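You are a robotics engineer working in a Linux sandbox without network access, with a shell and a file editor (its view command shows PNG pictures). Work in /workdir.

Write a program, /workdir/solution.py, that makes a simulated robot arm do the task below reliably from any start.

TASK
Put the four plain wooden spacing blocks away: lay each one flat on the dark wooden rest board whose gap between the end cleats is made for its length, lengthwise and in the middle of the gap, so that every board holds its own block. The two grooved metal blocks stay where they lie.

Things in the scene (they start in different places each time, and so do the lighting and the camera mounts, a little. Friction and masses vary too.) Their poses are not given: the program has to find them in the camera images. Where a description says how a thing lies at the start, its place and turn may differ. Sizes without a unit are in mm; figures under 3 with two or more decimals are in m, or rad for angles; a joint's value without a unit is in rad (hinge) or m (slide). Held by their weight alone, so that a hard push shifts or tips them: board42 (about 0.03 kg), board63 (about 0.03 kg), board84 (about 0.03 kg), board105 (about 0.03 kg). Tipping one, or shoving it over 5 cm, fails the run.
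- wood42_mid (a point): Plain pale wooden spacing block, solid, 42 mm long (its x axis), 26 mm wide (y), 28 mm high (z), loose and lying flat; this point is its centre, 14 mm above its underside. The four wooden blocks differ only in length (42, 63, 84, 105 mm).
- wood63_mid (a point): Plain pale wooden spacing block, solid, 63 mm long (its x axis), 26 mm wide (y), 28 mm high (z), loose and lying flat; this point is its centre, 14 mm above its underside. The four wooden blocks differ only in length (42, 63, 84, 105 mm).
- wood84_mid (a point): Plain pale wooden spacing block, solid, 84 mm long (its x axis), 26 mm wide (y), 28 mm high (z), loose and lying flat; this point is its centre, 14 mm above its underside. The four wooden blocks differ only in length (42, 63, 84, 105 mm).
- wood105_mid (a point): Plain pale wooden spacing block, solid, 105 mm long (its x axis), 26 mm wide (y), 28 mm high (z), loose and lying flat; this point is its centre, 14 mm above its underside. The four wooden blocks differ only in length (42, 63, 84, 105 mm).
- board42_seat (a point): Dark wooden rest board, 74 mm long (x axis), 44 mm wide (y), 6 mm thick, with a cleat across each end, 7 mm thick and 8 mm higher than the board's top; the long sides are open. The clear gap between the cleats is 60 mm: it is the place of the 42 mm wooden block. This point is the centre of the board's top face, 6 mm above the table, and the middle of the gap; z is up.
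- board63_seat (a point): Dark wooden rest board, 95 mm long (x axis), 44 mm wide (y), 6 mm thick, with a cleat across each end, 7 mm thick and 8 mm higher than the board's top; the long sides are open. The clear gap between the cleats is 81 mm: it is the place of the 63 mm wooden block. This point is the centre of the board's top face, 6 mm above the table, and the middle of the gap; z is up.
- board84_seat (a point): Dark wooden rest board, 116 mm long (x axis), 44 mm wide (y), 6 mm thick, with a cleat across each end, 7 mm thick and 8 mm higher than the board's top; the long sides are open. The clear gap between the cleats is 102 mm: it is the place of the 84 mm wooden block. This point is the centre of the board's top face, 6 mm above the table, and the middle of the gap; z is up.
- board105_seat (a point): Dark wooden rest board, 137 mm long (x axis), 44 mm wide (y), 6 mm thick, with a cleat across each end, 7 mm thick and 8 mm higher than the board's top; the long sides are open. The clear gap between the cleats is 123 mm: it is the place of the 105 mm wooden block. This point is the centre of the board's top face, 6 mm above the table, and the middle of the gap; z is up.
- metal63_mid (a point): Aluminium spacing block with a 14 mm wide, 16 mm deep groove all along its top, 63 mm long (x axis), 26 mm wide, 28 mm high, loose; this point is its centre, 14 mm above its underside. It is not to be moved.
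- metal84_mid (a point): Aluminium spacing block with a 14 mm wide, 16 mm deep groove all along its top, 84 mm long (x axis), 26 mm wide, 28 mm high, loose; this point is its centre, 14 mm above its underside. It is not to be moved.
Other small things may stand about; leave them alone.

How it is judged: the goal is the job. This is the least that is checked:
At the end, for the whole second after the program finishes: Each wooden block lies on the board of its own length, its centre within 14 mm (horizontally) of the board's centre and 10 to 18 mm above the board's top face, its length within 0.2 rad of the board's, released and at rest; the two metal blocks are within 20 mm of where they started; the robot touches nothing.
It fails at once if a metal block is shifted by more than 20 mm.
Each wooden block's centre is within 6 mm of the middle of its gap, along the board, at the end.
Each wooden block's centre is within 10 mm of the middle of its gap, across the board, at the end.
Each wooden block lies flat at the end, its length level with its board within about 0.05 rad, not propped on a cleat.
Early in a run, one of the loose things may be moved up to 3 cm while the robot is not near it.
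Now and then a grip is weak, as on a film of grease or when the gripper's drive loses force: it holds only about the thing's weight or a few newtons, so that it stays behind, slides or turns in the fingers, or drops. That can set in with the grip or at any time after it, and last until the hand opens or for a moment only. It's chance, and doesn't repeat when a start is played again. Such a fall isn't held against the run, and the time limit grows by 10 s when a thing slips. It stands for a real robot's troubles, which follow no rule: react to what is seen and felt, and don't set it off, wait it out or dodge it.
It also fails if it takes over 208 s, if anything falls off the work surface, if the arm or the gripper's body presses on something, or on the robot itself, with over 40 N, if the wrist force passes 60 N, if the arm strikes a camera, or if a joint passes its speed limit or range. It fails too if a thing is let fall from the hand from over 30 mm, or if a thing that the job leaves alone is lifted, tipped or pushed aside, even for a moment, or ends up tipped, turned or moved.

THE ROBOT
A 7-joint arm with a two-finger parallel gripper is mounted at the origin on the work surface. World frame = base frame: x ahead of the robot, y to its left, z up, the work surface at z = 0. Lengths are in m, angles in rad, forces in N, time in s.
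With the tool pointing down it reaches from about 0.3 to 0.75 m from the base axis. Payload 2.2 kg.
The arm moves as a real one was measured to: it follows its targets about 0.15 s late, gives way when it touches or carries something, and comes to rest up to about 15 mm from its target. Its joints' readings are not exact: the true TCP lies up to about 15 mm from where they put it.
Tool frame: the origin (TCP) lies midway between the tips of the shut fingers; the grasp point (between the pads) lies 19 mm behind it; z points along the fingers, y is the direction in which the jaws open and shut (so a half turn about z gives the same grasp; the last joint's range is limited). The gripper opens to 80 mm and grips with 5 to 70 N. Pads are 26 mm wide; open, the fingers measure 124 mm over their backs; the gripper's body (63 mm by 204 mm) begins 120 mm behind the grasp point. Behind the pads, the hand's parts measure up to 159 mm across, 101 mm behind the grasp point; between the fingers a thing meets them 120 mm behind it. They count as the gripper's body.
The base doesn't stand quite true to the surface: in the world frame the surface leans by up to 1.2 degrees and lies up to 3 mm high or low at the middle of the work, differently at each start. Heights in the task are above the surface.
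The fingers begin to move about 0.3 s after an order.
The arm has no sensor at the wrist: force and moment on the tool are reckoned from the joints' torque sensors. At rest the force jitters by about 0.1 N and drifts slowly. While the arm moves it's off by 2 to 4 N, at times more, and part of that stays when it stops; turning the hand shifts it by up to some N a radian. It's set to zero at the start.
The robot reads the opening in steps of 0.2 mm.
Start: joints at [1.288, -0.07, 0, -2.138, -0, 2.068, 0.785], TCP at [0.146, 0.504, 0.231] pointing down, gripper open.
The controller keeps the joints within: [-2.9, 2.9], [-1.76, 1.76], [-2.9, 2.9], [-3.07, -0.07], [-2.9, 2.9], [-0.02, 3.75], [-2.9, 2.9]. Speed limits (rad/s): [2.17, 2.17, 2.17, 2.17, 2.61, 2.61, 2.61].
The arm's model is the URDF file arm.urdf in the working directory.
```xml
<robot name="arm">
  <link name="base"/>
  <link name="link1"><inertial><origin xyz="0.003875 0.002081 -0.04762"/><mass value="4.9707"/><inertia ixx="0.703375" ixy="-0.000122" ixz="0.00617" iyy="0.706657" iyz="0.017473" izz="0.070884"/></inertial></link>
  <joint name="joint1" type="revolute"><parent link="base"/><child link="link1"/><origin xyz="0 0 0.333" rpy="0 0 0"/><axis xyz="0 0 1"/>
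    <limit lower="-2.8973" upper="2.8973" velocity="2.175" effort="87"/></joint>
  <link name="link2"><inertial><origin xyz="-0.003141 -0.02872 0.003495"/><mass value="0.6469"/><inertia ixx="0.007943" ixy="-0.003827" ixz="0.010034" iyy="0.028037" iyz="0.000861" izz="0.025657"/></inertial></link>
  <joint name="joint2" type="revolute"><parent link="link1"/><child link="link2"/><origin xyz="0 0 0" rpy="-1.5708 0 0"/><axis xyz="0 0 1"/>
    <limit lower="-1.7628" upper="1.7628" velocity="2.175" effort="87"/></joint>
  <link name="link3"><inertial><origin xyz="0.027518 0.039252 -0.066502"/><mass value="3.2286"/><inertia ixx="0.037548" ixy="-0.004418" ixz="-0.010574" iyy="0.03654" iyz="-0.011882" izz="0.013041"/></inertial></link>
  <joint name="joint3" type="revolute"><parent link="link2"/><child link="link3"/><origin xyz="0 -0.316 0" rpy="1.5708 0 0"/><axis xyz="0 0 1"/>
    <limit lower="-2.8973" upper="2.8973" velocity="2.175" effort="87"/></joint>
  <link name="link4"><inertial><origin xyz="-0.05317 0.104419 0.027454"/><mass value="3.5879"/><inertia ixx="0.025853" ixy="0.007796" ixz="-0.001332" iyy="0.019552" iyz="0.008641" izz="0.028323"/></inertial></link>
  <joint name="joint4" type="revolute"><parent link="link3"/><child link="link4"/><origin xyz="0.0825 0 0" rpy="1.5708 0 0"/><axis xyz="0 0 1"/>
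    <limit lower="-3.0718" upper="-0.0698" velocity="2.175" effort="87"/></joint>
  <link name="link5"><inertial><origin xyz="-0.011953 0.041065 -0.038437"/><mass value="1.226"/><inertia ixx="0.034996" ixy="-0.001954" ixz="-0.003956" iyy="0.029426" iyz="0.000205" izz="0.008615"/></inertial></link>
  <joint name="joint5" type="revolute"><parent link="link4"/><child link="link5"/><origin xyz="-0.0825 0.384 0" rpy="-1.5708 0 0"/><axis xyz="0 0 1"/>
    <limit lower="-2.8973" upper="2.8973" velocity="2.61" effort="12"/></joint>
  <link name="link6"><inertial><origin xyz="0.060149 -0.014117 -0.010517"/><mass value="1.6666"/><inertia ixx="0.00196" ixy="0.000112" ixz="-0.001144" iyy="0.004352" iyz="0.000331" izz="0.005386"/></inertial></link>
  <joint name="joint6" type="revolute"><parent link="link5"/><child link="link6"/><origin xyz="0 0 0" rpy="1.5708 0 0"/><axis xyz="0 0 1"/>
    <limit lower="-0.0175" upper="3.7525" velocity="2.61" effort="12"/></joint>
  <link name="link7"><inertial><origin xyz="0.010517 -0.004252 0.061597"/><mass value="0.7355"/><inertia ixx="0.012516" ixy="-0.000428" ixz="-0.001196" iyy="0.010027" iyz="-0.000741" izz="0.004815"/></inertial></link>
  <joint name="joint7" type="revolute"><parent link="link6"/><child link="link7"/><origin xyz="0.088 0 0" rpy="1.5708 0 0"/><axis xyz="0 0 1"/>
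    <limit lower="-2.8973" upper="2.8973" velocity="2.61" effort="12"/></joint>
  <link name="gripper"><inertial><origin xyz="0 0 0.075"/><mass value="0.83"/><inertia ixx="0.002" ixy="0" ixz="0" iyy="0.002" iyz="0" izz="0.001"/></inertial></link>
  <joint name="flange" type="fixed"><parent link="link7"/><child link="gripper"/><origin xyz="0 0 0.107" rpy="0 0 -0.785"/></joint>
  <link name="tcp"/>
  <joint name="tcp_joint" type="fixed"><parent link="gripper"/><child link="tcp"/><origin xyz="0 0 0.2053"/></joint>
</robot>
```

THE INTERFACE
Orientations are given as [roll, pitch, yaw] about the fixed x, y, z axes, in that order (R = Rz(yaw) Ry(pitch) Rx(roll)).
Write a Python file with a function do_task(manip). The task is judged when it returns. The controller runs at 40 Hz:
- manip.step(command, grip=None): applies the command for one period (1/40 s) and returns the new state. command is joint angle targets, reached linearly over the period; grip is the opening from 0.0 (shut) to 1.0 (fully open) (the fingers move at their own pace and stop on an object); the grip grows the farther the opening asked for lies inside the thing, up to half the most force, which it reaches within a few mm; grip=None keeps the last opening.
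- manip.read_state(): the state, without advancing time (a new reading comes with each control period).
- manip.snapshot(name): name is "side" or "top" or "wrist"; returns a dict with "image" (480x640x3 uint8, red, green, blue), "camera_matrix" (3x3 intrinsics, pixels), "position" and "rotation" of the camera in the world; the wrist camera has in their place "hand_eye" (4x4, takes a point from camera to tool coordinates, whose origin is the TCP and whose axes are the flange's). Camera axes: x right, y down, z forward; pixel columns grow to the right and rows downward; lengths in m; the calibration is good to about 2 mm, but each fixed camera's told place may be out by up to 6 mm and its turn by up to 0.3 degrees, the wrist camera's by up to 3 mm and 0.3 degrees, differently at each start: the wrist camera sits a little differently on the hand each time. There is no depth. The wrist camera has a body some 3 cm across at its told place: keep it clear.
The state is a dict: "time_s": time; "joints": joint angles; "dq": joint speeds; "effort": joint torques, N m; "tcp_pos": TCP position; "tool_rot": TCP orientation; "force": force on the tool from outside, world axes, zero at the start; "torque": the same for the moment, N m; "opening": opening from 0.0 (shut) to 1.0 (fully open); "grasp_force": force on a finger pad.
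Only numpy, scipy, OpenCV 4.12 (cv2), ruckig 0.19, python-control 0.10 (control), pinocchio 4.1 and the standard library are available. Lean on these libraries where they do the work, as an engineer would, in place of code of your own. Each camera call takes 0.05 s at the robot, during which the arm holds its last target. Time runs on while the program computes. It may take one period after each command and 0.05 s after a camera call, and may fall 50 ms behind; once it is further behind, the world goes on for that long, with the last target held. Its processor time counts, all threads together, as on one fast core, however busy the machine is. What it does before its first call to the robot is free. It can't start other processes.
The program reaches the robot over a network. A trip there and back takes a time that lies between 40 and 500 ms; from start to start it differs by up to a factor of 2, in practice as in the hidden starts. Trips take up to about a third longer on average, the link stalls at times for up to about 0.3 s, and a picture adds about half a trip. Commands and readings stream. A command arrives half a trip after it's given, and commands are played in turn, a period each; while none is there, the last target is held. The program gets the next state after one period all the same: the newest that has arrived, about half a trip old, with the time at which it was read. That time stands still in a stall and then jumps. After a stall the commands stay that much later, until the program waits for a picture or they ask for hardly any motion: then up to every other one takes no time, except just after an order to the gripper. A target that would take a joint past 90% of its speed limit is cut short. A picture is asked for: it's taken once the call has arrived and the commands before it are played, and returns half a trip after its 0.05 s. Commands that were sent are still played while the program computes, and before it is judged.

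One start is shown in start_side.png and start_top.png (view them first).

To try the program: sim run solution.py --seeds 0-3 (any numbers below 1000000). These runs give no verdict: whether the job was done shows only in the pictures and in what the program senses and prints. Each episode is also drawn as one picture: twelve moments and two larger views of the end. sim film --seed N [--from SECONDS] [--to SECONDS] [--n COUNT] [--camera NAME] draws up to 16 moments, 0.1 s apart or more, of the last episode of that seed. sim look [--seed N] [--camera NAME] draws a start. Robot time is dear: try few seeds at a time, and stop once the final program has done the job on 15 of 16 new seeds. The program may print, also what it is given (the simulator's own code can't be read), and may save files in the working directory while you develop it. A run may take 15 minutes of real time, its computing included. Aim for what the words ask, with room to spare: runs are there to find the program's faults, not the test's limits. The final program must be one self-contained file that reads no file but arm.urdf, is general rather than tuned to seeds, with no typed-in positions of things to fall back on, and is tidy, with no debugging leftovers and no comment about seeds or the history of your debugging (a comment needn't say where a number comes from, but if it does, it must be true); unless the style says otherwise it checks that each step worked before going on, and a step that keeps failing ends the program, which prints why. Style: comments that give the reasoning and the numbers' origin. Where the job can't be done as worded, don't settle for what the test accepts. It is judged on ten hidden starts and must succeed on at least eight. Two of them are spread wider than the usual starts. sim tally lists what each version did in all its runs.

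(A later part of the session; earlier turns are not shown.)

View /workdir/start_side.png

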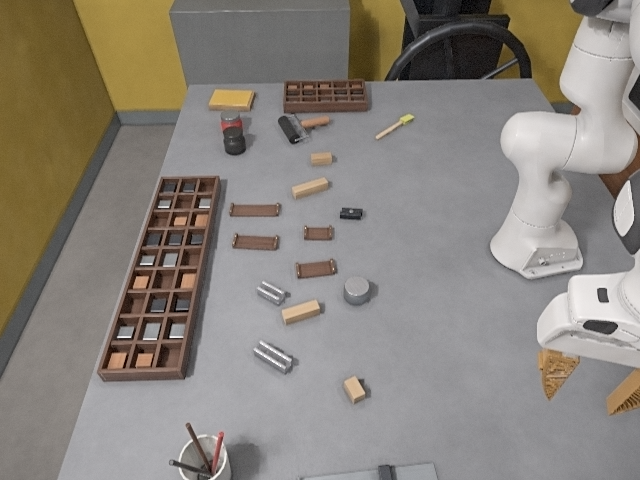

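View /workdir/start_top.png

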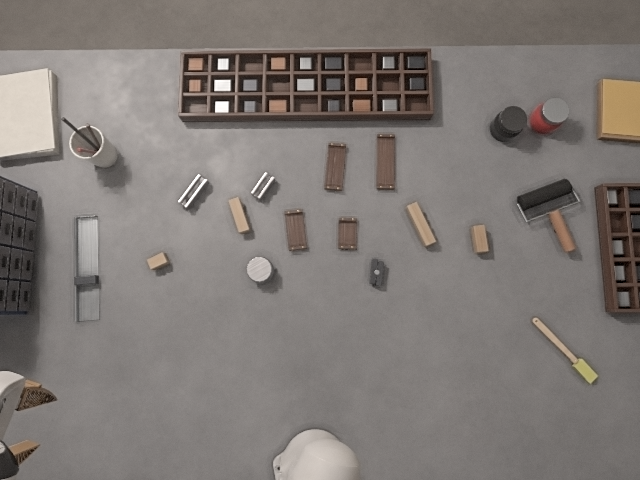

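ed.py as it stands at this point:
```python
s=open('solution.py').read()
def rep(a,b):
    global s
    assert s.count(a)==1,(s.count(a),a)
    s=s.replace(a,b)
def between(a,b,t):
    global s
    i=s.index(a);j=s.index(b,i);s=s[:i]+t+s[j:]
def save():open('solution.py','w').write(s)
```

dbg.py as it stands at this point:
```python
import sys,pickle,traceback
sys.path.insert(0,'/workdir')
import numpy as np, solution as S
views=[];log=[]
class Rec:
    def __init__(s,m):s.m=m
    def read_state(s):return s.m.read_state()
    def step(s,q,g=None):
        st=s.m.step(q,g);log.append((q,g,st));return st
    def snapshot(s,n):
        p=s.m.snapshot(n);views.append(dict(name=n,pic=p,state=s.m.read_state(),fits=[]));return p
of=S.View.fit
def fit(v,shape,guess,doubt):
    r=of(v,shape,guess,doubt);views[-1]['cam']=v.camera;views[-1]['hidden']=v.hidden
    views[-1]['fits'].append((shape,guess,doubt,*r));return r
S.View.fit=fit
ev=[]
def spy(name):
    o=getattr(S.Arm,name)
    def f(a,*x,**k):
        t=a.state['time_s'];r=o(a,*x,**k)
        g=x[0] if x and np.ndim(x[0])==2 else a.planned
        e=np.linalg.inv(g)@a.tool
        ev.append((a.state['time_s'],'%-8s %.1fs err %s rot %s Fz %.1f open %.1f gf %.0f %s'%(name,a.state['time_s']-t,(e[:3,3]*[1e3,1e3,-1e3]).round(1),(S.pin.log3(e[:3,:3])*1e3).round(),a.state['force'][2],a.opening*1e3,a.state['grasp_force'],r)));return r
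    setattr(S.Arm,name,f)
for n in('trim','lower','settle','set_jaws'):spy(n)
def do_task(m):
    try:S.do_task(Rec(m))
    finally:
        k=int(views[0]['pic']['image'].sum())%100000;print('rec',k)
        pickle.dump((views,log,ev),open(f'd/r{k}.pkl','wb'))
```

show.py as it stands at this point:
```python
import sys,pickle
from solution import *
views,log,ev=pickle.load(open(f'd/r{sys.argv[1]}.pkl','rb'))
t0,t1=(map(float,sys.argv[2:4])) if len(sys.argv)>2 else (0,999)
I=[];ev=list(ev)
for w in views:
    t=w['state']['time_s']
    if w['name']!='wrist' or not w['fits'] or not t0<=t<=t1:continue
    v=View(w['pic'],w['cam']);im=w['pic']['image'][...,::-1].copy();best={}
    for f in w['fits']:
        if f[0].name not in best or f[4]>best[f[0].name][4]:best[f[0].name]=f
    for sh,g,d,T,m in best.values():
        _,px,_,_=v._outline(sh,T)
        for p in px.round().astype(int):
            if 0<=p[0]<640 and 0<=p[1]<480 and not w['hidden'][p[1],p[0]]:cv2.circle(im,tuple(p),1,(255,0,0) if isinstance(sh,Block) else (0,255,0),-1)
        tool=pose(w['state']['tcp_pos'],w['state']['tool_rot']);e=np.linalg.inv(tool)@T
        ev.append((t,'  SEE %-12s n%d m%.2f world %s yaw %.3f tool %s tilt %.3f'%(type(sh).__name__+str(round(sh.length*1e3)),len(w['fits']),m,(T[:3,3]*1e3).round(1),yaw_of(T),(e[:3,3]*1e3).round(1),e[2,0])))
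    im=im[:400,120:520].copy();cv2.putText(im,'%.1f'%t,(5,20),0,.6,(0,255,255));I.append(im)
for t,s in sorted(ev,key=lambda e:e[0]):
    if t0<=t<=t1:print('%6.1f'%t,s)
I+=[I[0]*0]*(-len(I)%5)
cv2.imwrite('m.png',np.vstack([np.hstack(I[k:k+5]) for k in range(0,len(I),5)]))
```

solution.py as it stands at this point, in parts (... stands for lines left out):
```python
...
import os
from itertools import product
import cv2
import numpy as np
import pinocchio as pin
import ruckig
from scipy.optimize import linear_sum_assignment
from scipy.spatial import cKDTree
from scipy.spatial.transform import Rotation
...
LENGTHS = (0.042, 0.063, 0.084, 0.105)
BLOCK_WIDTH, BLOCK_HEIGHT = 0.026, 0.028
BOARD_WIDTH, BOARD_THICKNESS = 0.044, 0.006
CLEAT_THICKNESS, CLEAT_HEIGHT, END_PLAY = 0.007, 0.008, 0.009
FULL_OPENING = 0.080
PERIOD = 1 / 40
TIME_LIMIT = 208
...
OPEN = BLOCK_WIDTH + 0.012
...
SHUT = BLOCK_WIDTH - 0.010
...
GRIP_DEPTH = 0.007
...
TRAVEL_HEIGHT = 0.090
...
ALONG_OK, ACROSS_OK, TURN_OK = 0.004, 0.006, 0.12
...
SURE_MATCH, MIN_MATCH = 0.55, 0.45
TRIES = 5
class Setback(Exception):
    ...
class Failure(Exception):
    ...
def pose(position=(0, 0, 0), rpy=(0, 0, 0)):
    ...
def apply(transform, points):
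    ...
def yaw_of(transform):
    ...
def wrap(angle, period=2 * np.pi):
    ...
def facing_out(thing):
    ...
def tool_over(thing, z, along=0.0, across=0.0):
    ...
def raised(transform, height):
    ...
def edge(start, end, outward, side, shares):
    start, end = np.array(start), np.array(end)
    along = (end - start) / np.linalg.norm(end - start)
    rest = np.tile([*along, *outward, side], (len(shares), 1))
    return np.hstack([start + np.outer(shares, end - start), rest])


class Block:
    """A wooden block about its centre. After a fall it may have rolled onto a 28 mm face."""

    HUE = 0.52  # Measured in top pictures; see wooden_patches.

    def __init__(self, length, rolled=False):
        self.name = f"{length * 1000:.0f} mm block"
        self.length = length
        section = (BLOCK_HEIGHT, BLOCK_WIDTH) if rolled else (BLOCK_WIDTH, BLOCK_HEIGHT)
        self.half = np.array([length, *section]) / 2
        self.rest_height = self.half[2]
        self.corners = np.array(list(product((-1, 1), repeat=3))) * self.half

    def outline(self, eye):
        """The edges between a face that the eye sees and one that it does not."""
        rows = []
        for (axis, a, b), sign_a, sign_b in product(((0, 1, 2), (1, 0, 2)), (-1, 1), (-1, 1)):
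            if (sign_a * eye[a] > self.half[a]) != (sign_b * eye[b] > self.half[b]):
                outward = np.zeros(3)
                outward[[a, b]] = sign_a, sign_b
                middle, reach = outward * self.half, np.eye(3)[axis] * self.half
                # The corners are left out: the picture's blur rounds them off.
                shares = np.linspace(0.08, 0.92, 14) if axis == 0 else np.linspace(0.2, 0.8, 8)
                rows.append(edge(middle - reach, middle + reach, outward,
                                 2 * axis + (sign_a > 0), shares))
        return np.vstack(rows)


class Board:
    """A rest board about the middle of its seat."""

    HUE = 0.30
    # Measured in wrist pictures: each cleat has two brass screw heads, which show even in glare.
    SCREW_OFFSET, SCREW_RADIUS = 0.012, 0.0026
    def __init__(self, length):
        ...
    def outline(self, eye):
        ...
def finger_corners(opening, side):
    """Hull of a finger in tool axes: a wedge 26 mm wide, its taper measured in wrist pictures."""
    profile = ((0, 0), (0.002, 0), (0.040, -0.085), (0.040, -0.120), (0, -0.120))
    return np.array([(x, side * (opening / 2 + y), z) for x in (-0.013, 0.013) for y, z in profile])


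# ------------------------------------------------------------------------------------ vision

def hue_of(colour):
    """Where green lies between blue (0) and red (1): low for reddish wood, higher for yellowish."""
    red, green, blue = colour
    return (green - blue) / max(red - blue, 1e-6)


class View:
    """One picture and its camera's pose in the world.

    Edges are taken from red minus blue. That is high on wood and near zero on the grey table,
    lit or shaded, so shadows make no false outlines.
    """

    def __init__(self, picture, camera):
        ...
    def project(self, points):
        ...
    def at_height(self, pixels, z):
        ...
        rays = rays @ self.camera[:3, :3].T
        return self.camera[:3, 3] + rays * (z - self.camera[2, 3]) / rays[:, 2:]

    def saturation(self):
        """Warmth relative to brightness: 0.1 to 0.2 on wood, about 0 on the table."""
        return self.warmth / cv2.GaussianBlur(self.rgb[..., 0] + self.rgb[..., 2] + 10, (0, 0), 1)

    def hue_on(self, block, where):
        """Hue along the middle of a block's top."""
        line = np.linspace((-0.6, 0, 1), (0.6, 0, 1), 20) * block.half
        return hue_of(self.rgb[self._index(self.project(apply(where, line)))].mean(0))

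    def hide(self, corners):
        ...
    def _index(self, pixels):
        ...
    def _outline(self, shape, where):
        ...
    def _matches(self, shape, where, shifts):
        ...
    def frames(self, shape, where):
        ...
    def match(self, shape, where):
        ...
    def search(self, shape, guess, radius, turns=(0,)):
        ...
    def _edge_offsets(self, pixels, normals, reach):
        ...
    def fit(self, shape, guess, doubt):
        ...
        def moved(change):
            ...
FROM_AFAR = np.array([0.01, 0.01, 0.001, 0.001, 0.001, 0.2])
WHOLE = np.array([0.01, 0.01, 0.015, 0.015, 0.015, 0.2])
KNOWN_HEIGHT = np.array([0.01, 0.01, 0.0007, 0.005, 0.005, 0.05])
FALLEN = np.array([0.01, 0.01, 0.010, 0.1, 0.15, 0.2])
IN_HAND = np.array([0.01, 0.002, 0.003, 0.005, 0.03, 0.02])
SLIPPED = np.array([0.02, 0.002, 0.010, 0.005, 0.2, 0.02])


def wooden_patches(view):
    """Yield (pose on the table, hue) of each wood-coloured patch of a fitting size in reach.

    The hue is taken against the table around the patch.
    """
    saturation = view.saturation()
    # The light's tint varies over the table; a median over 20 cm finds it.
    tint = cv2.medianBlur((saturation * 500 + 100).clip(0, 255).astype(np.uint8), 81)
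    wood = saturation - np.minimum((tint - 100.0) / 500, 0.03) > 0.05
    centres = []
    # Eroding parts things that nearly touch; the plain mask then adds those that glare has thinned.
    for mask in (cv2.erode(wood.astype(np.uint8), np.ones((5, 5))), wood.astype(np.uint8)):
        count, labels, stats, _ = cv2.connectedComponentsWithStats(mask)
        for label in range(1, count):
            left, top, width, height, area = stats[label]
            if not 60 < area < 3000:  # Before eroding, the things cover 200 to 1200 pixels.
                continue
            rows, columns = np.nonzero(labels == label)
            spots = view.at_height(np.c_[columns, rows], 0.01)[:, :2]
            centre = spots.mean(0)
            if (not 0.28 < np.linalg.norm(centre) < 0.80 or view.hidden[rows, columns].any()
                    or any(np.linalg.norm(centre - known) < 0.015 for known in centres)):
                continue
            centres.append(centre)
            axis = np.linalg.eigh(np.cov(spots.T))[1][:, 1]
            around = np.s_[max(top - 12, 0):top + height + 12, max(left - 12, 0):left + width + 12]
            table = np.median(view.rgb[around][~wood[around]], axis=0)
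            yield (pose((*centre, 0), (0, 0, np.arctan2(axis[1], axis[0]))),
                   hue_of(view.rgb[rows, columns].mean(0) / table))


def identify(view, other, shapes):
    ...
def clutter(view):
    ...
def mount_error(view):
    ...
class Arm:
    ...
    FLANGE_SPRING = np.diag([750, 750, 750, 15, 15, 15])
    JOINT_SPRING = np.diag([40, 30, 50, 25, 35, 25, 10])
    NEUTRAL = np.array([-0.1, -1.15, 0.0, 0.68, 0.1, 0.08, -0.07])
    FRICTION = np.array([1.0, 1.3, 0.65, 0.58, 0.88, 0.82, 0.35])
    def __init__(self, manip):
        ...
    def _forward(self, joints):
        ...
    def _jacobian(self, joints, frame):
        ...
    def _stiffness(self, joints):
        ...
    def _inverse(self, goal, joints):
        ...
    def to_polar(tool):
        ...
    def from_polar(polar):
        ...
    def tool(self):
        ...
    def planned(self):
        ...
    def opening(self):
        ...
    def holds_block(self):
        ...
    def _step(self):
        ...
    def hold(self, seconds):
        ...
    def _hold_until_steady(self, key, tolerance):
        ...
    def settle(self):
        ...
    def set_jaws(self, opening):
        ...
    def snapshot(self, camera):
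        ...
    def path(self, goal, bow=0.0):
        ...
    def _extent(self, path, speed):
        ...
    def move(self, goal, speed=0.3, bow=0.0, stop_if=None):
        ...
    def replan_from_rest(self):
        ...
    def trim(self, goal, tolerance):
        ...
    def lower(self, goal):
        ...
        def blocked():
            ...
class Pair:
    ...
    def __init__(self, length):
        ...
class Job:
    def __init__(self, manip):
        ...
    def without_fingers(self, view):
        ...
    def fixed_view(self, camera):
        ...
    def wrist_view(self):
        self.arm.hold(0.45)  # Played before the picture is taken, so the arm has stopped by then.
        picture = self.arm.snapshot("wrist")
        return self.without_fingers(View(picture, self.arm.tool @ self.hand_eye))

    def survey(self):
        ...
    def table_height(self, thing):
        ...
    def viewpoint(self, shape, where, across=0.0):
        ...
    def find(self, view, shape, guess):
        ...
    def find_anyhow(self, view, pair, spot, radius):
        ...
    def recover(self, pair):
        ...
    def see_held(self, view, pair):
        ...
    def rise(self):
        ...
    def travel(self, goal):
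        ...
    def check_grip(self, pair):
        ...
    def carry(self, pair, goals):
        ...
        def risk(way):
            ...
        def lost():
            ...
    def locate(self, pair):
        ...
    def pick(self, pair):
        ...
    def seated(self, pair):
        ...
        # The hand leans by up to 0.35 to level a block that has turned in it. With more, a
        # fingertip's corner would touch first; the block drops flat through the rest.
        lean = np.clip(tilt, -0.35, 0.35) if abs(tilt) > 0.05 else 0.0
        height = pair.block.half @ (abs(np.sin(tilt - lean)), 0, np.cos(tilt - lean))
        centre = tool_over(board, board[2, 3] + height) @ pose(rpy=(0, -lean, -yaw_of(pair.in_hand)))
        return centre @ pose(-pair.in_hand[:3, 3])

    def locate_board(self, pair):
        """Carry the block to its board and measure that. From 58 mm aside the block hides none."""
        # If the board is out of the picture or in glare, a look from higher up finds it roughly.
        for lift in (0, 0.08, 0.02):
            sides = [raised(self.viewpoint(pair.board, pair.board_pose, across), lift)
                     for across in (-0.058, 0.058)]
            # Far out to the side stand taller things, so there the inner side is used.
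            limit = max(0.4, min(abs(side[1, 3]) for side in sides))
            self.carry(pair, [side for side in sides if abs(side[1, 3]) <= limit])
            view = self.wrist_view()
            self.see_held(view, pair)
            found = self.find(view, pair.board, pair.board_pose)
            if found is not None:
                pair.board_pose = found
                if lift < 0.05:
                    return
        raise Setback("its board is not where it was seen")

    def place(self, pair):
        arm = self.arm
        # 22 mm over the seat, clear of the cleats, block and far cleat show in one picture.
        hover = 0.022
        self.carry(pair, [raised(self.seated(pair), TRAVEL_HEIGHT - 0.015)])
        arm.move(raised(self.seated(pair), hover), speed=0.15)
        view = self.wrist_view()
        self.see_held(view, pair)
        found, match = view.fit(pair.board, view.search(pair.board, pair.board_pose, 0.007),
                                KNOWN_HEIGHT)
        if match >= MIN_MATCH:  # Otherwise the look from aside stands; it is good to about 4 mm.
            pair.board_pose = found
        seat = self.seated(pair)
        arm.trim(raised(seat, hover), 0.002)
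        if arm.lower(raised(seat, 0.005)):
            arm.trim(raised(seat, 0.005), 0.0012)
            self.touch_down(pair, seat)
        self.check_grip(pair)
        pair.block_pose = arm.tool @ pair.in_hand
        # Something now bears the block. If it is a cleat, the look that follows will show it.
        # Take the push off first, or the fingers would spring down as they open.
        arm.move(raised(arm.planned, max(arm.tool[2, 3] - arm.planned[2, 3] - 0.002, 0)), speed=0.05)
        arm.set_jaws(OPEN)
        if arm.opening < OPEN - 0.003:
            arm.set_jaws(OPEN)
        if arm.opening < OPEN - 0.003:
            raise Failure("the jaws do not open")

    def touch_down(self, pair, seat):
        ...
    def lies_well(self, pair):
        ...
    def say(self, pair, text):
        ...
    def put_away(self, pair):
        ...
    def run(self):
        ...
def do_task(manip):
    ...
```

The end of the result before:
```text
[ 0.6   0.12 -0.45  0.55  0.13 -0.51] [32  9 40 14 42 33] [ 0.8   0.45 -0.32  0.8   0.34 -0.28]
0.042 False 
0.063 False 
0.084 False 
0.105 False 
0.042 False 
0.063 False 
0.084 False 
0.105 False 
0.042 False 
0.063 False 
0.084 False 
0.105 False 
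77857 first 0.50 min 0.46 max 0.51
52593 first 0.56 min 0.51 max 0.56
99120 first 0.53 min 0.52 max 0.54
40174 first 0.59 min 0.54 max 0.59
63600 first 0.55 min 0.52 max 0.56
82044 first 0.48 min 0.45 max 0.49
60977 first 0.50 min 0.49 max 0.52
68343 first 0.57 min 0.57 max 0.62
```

```bash
cd /workdir; python3 - <<'E'
from ed import *
between("    def hue_on(","    def hide(","")
between("def hue_of(","class View:","")
rep("def wooden_patches(view):",'''def hue_of(colour):
    """Where green lies between blue (0) and red (1): low for reddish wood, higher for yellowish."""
    red, green, blue = colour
    return (green - blue) / max(red - blue, 1e-6)


def wooden_patches(view):''')
rep("see wooden_patches.","see hue_of.")
save()
E
md5sum solution.py; sim run solution.py --seeds 2000-2005 | tee d/f1.txt
```

```text
490769365706464b4a5c8731f37f5623  solution.py
seed 2000: ran (129.92 s, 4.99 s of it while the program computed)
  peaks (forces smoothed over 0.04 s; joint_speed as a share of its limit): {'wrist_N': 4.99, 'joint_speed': 0.42}
  printed:
     26.9 s  84 mm block: lies well: +1.9 mm along, -0.6 mm across, -0.018 rad, centre 13 mm over the seat
     53.2 s  63 mm block: lies well: +0.8 mm along, +0.2 mm across, +0.005 rad, centre 15 mm over the seat
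     79.2 s  42 mm block: lies well: -0.5 mm along, -1.9 mm across, +0.006 rad, centre 13 mm over the seat
     97.8 s  105 mm block: its board is not where it was seen
    103.3 s  105 mm block: its board is not where it was seen
    120.4 s  105 mm block: lies well: +1.4 mm along, +0.5 mm across, -0.003 rad, centre 15 mm over the seat
    122.6 s  42 mm block: lies well: -0.6 mm along, -2.0 mm across, +0.002 rad, centre 13 mm over the seat
    125.6 s  63 mm block: lies well: +0.8 mm along, -0.1 mm across, +0.004 rad, centre 16 mm over the seat
    127.7 s  84 mm block: lies well: +1.8 mm along, -0.5 mm across, -0.019 rad, centre 13 mm over the seat
    Done: each block was seen lying in the middle of its own board.
seed 2001: ran (112.72 s, 1.42 s of it while the program computed)
  peaks (forces smoothed over 0.04 s; joint_speed as a share of its limit): {'wrist_N': 5.74, 'joint_speed': 0.42}
  printed:
     23.8 s  84 mm block: lies well: +0.7 mm along, -0.6 mm across, +0.000 rad, centre 15 mm over the seat
     48.5 s  105 mm block: lies well: +0.6 mm along, -0.4 mm across, -0.010 rad, centre 14 mm over the seat
     72.9 s  42 mm block: lies well: +0.5 mm along, -0.1 mm across, -0.003 rad, centre 16 mm over the seat
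    102.1 s  63 mm block: lies well: -0.8 mm along, -1.1 mm across, +0.006 rad, centre 17 mm over the seat
    105.5 s  42 mm block: lies well: +0.7 mm along, -0.0 mm across, -0.008 rad, centre 15 mm over the seat
    107.9 s  105 mm block: lies well: +0.6 mm along, -0.4 mm across, -0.009 rad, centre 15 mm over the seat
    110.5 s  84 mm block: lies well: +0.8 mm along, -0.5 mm across, +0.000 rad, centre 15 mm over the seat
    Done: each block was seen lying in the middle of its own board.
seed 2002: ran (117.37 s, 1.1 s of it while the program computed)
  peaks (forces smoothed over 0.04 s; joint_speed as a share of its limit): {'wrist_N': 6.32, 'joint_speed': 0.42}
  printed:
     30.2 s  84 mm block: lies well: -0.1 mm along, -0.5 mm across, -0.005 rad, centre 15 mm over the seat
     56.3 s  42 mm block: lies well: +0.7 mm along, -0.2 mm across, +0.009 rad, centre 15 mm over the seat
     81.3 s  105 mm block: lies well: +1.0 mm along, -0.8 mm across, +0.006 rad, centre 14 mm over the seat
    107.2 s  63 mm block: lies well: -0.7 mm along, -0.8 mm across, +0.007 rad, centre 16 mm over the seat
    109.7 s  105 mm block: lies well: +0.9 mm along, -0.8 mm across, +0.006 rad, centre 14 mm over the seat
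    112.7 s  42 mm block: lies well: +0.7 mm along, -0.2 mm across, +0.013 rad, centre 14 mm over the seat
    114.9 s  84 mm block: lies well: -0.0 mm along, -0.4 mm across, -0.003 rad, centre 15 mm over the seat
    Done: each block was seen lying in the middle of its own board.
seed 2003: ran (112.88 s, 1.38 s of it while the program computed)
  peaks (forces smoothed over 0.04 s; joint_speed as a share of its limit): {'wrist_N': 6.71, 'joint_speed': 0.42}
  printed:
     27.7 s  105 mm block: lies well: -0.4 mm along, +0.1 mm across, -0.014 rad, centre 15 mm over the seat
     53.5 s  63 mm block: lies well: +0.2 mm along, -0.1 mm across, -0.002 rad, centre 15 mm over the seat
     77.2 s  84 mm block: lies well: -1.0 mm along, -0.7 mm across, +0.002 rad, centre 13 mm over the seat
    102.7 s  42 mm block: lies well: -0.0 mm along, -0.1 mm across, +0.012 rad, centre 15 mm over the seat
    104.5 s  84 mm block: lies well: -1.0 mm along, -0.6 mm across, +0.001 rad, centre 13 mm over the seat
    107.0 s  63 mm block: lies well: +0.2 mm along, -0.1 mm across, -0.004 rad, centre 15 mm over the seat
    110.6 s  105 mm block: lies well: -0.4 mm along, +0.0 mm across, -0.014 rad, centre 15 mm over the seat
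    Done: each block was seen lying in the middle of its own board.
seed 2004: ran (103.57 s, 1.29 s of it while the program computed)
  peaks (forces smoothed over 0.04 s; joint_speed as a share of its limit): {'wrist_N': 5.66, 'joint_speed': 0.41}
  printed:
     25.3 s  84 mm block: lies well: -0.3 mm along, -0.8 mm across, +0.003 rad, centre 14 mm over the seat
     47.0 s  63 mm block: lies well: +0.8 mm along, -0.6 mm across, +0.002 rad, centre 15 mm over the seat
     69.5 s  42 mm block: lies well: +1.2 mm along, -0.1 mm across, +0.007 rad, centre 15 mm over the seat
     92.8 s  105 mm block: lies well: +0.1 mm along, -1.3 mm across, -0.006 rad, centre 14 mm over the seat
     96.5 s  42 mm block: lies well: +1.4 mm along, -0.2 mm across, +0.020 rad, centre 16 mm over the seat
     99.2 s  63 mm block: lies well: +0.9 mm along, -0.7 mm across, +0.002 rad, centre 15 mm over the seat
    101.5 s  84 mm block: lies well: -0.2 mm along, -0.8 mm across, +0.006 rad, centre 12 mm over the seat
    Done: each block was seen lying in the middle of its own board.
seed 2005: ran (103.57 s, 1.23 s of it while the program computed)
  peaks (forces smoothed over 0.04 s; joint_speed as a share of its limit): {'wrist_N': 5.65, 'joint_speed': 0.42}
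  printed:
     24.6 s  63 mm block: lies well: -2.0 mm along, -0.9 mm across, -0.001 rad, centre 16 mm over the seat
     47.8 s  84 mm block: lies well: -1.4 mm along, -1.4 mm across, -0.002 rad, centre 14 mm over the seat
     70.8 s  105 mm block: lies well: -0.7 mm along, -1.0 mm across, -0.007 rad, centre 15 mm over the seat
     94.7 s  42 mm block: lies well: -0.0 mm along, -1.4 mm across, +0.006 rad, centre 17 mm over the seat
     97.2 s  105 mm block: lies well: -0.6 mm along, -0.9 mm across, -0.007 rad, centre 15 mm over the seat
     99.3 s  84 mm block: lies well: -1.3 mm along, -1.5 mm across, -0.004 rad, centre 14 mm over the seat
    101.3 s  63 mm block: lies well: -1.9 mm along, -0.9 mm across, +0.000 rad, centre 16 mm over the seat
    Done: each block was seen lying in the middle of its own board.
seed 2000 drawn, picture: /workdir/pics/film_23_2000.png
seed 2001 drawn, picture: /workdir/pics/film_23_2001.png
seed 2002 drawn, picture: /workdir/pics/film_23_2002.png
seed 2003 drawn, picture: /workdir/pics/film_23_2003.png
seed 2004 drawn, picture: /workdir/pics/film_23_2004.png
seed 2005 drawn, picture: /workdir/pics/film_23_2005.png
6 run
```

```bash
cd /workdir; sim run dbg.py --seeds 2000 | tee d/x.txt | grep -E "105|rec"; python3 show.py $(grep rec d/x.txt | awk '{print $2}') 86 122 | grep -E "SEE Board"
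```

View /workdir/m.png

```text
    108.4 s  105 mm block: lies well: +0.4 mm along, -0.2 mm across, -0.003 rad, centre 14 mm over the seat
    rec 81280
  91.0   SEE Board137     n5 m0.51 world [494.7 449.2   1.6] yaw 0.135 tool [ 79.4 -79.4  87. ] tilt -0.002
  93.2   SEE Board137     n5 m0.52 world [497.6 446.7   2.2] yaw 0.130 tool [ 83.5 -77.5 171.4] tilt -0.001
  95.1   SEE Board137     n5 m0.56 world [495.3 448.8   1.6] yaw 0.134 tool [ 79.7 -78.9 102.7] tilt -0.005
  98.1   SEE Board137     n2 m0.74 world [495.1 445.2   1.7] yaw 0.133 tool [ 3.1  4.6 29.1] tilt -0.004
 108.4   SEE Board137     n5 m0.65 world [497.1 447.7   4.1] yaw 0.129 tool [61.3 -4.5 84.3] tilt -0.001
 110.7   SEE Board74      n2 m0.87 world [590.7 324.9   7.2] yaw -0.105 tool [76.  -1.8 82.4] tilt -0.000
 113.7   SEE Board95      n2 m0.81 world [528.1 -44.9  11.6] yaw 0.170 tool [71.7 -1.4 84.7] tilt 0.001
 115.8   SEE Board116     n2 m0.82 world [427.7  80.1  10.5] yaw 0.007 tool [68.7  0.8 84.9] tilt -0.007
```

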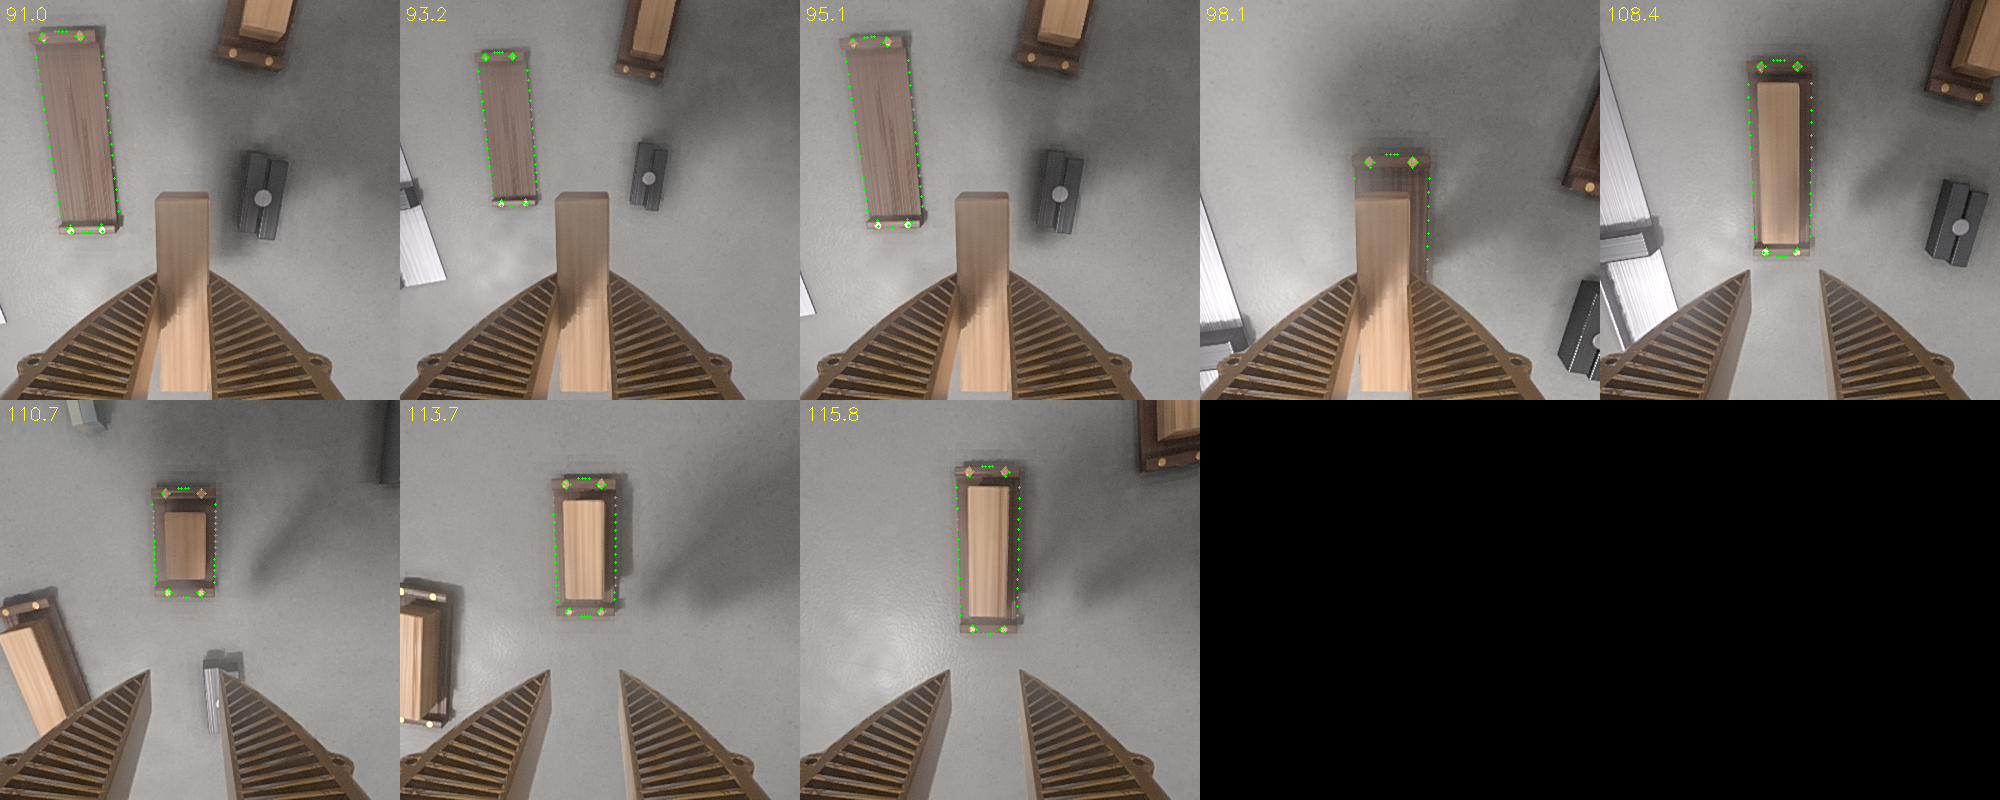

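```bash
cd /workdir; cat > t10.py <<'E'
from solution import *
import pickle,glob
for thr,k in ((256,1),(220,5),(200,5),(200,7),(185,7)):
    R=[];X=[]
    for f in sorted(glob.glob('d/r*.pkl')):
        for w in pickle.load(open(f,'rb'))[0]:
            if w['name']!='wrist' or not w['fits']:continue
            v=View(w['pic'],w['cam']);im=w['pic']['image']
            v.hidden=w['hidden']|cv2.dilate(((im[...,2]>=thr)&(im[...,0]>235)).astype(np.uint8),np.ones((k,k)))
            b=[x for x in w['fits'] if isinstance(x[0],Board)]
            if b:
                x=max(b,key=lambda x:x[4]);T,m=v.fit(x[0],x[1],x[2]);R.append(m)
                if '81280' in f and 90<w['state']['time_s']<110:X.append((round(float(m),2),(T[:3,3]*1e3).round(1).tolist()))
    print(thr,k,np.sort(R)[:10].round(2),X)
w=[w for w in pickle.load(open('d/r81280.pkl','rb'))[0] if 90<w['state']['time_s']<92][0];v=View(w['pic'],w['cam'])
a=w['pic']['image'][200:250,165:255,::-1];c=cv2.cvtColor((v.warmth[200:250,165:255]*4+40).clip(0,255).astype(np.uint8),8)
cv2.imwrite('z.png',cv2.resize(np.hstack([a,c]),None,fx=8,fy=8,interpolation=0));print(w['pic']['image'][230,187:196])
E
python3 t10.py
```

View /workdir/z.png

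```text
256 1 [0.26 0.35 0.42 0.51 0.52 0.56 0.58 0.59 0.6  0.61] [(0.51, [494.7, 449.2, 1.6]), (0.52, [497.6, 446.7, 2.2]), (0.56, [495.3, 448.8, 1.6]), (0.74, [495.1, 445.2, 1.7]), (0.65, [497.1, 447.7, 4.1])]
220 5 [0.26 0.35 0.42 0.58 0.59 0.6  0.61 0.63 0.63 0.63] [(0.8, [494.5, 449.0, 2.5]), (0.75, [497.5, 446.6, 3.0]), (0.72, [495.0, 448.5, 2.6]), (0.74, [495.1, 445.2, 1.7]), (0.87, [497.1, 447.7, 4.0])]
200 5 [0.26 0.35 0.42 0.58 0.59 0.59 0.6  0.61 0.63 0.63] [(0.8, [494.4, 449.0, 2.5]), (0.75, [497.5, 446.6, 3.0]), (0.72, [495.1, 448.6, 2.5]), (0.74, [495.1, 445.2, 1.7]), (0.88, [497.1, 447.7, 4.1])]
200 7 [0.26 0.35 0.42 0.44 0.58 0.59 0.6  0.61 0.63 0.63] [(0.81, [494.4, 448.9, 2.5]), (0.75, [497.5, 446.6, 3.0]), (0.71, [495.1, 448.5, 2.8]), (0.74, [495.1, 445.2, 1.7]), (0.88, [497.1, 447.7, 4.1])]
185 7 [0.26 0.35 0.42 0.44 0.52 0.56 0.58 0.59 0.61 0.61] [(0.81, [494.4, 448.9, 2.5]), (0.75, [497.5, 446.6, 3.0]), (0.71, [495.0, 448.5, 2.8]), (0.74, [495.1, 445.2, 1.7]), (0.88, [497.1, 447.7, 4.1])]
[[255 240 204]
 [255 255 225]
 [255 255 210]
 [255 255 206]
 [255 255 210]
 [255 255 221]
 [255 255 229]
 [183 165 136]
 [167 148 128]]
```

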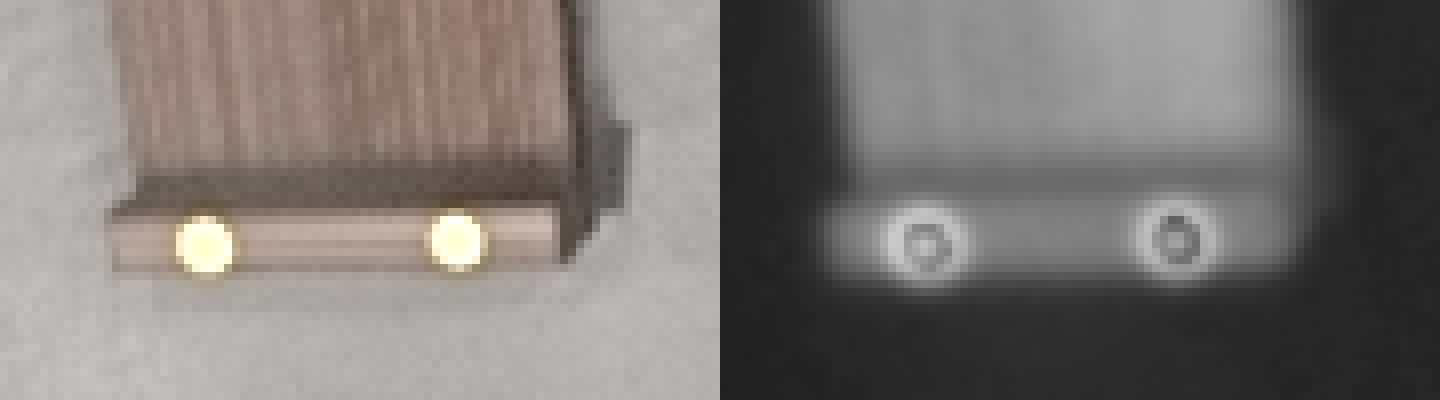

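```bash
cd /workdir; python3 - <<'E'
from ed import *
rep('''        return self.without_fingers(View(picture, self.arm.tool @ self.hand_eye))
''','''        view = View(picture, self.arm.tool @ self.hand_eye)
        # Glare can burn the brass screws out to white; such pixels have no colour to go by.
        burnt = (picture["image"] >= (236, 200, 200)).all(2)
        view.hidden |= cv2.dilate(burnt.astype(np.uint8), np.ones((5, 5)))
        return self.without_fingers(view)
''')
rep("two brass screw heads, which show even in glare.","two brass screw heads, which show clearly.")
between("    def locate_board(","    def place(",'''    def board_viewpoints(self, pair):
        """Yield choices of viewpoints, each a fallback for glare or bad framing in the last."""
        # From 58 mm aside the held block hides none of the board. Far out to the left and right
        # stand taller things, so there only the inner side is used.
        sides = [self.viewpoint(pair.board, pair.board_pose, across) for across in (-0.058, 0.058)]
        limit = max(0.4, min(abs(side[1, 3]) for side in sides))
        sides = [side for side in sides if abs(side[1, 3]) <= limit]
        yield sides
        if len(sides) == 2:
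            yield [max(sides, key=lambda side: np.linalg.norm((side - self.arm.planned)[:3, 3]))]
        # Higher up the picture takes in more, and the board also shows whole ahead of the block.
        behind = tool_over(pair.board_pose, sides[0][2, 3] + 0.10, -0.10)
        if np.hypot(*behind[:2, 3]) > 0.3:
            yield [behind]
        yield [raised(side, 0.08) for side in sides]

    def locate_board(self, pair):
        """Carry the block to its board and measure where that lies."""
        for choices in self.board_viewpoints(pair):
            self.carry(pair, choices)
            view = self.wrist_view()
            self.see_held(view, pair)
            found = self.find(view, pair.board, pair.board_pose)
            if found is not None:
                pair.board_pose = found
                return
        raise Setback("its board is not where it was seen")

''')
save()
E
cat > dbg3.py <<'E'
import sys;sys.path.insert(0,'/workdir')
import dbg,solution as S
from dbg import do_task
n={};of=S.Job.find
def find(j,v,sh,g):
    if isinstance(sh,S.Board):
        n[sh]=n.get(sh,0)+1
        if n[sh]<=3-list(n).index(sh):return None
    r=of(j,v,sh,g)
    if r is None:print('missed',sh.name)
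    return r
S.Job.find=find
E
sim run dbg3.py --seeds 2000; md5sum solution.py; sim run solution.py --seeds 3000-3005 > d/f1.txt
cat > summ.py <<'E'
import re,sys
for f in sys.argv[1:]:
  for b in re.split(r'\n(?=seed \d+:)',open(f).read()):
    L=b.split('\n');print(L[0],L[1].split('):')[-1])
    v=[list(map(float,m)) for m in re.findall(r'well: (\S+) mm along, (\S+) mm across, (\S+) rad',b)]
    if v:print('    n',len(v),'worst',[max(abs(x[i]) for x in v) for i in range(3)])
    for l in L[3:]:
        if 'lies well' not in l and l.strip():print(l[:130])
E
python3 summ.py d/f1.txt
```

```text
seed 2000: ran (128.18 s, 1.92 s of it while the program computed)
  peaks (forces smoothed over 0.04 s; joint_speed as a share of its limit): {'wrist_N': 5.58, 'joint_speed': 0.42}
  printed:
     34.6 s  84 mm block: lies well: +1.0 mm along, -0.7 mm across, -0.007 rad, centre 13 mm over the seat
     64.2 s  63 mm block: lies well: +0.8 mm along, -0.4 mm across, +0.001 rad, centre 15 mm over the seat
     93.0 s  42 mm block: lies well: +0.2 mm along, -1.7 mm across, +0.003 rad, centre 14 mm over the seat
    119.0 s  105 mm block: lies well: +0.8 mm along, +0.4 mm across, -0.004 rad, centre 14 mm over the seat
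    121.0 s  42 mm block: lies well: +0.2 mm along, -1.7 mm across, -0.002 rad, centre 14 mm over the seat
    123.9 s  63 mm block: lies well: +0.8 mm along, -0.4 mm across, +0.000 rad, centre 15 mm over the seat
    126.0 s  84 mm block: lies well: +1.1 mm along, -0.7 mm across, -0.008 rad, centre 13 mm over the seat
    Done: each block was seen lying in the middle of its own board.
    rec 81280
seed 2000 drawn, picture: /workdir/pics/film_25_2000.png
1 run
663e5f34c2193ab954ed7ce4475c46c3  solution.py
seed 3000: ran (117.05 s, 1.52 s of it while the program computed)  {'wrist_N': 5.82, 'joint_speed': 0.47}
    n 7 worst [1.3, 0.8, 0.013]
    Done: each block was seen lying in the middle of its own board.
seed 3001: ran (111.42 s, 1.35 s of it while the program computed)  {'wrist_N': 8.69, 'joint_speed': 0.42}
    n 7 worst [1.2, 1.2, 0.024]
    Done: each block was seen lying in the middle of its own board.
seed 3002: ran (117.46 s, 1.29 s of it while the program computed)  {'wrist_N': 6.95, 'joint_speed': 0.38}
    n 7 worst [1.8, 1.5, 0.015]
    Done: each block was seen lying in the middle of its own board.
seed 3003: ran (107.43 s, 1.34 s of it while the program computed)  {'wrist_N': 5.53, 'joint_speed': 0.43}
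    n 7 worst [1.2, 0.7, 0.009]
    Done: each block was seen lying in the middle of its own board.
seed 3004: ran (147.63 s, 5.84 s of it while the program computed)  {'wrist_N': 6.69, 'joint_speed': 0.41}
     28.3 s  105 mm block: lies badly: +8.3 mm along, +1.8 mm across, +0.000 rad, centre 15 mm over the seat
     60.3 s  105 mm block: lies badly: +7.4 mm along, -1.3 mm across, -0.003 rad, centre 15 mm over the seat
     90.8 s  105 mm block: lies badly: +5.8 mm along, -1.9 mm across, +0.016 rad, centre 17 mm over the seat
    118.1 s  105 mm block: lies badly: +4.9 mm along, -1.2 mm across, +0.003 rad, centre 15 mm over the seat
    145.2 s  105 mm block: lies badly: +5.1 mm along, -1.2 mm across, +0.010 rad, centre 15 mm over the seat
    Stopped: the 105 mm block is not on its board after 5 tries.
seed 3005: ran (117.95 s, 1.77 s of it while the program computed)  {'wrist_N': 7.22, 'joint_speed': 0.42}
    n 7 worst [0.5, 1.2, 0.009]
    Done: each block was seen lying in the middle of its own board.
seed 3000 drawn, picture: /workdir/pics/film_31_3000.png
seed 3001 drawn, picture: /workdir/pics/film_31_3001.png
seed 3002 drawn, picture: /workdir/pics/film_31_3002.png
seed 3003 drawn, picture: /workdir/pics/film_31_3003.png
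seed 3004 drawn, picture: /workdir/pics/film_31_3004.png
seed 3005 drawn, picture: /workdir/pics/film_31_3005.png
6 run
```

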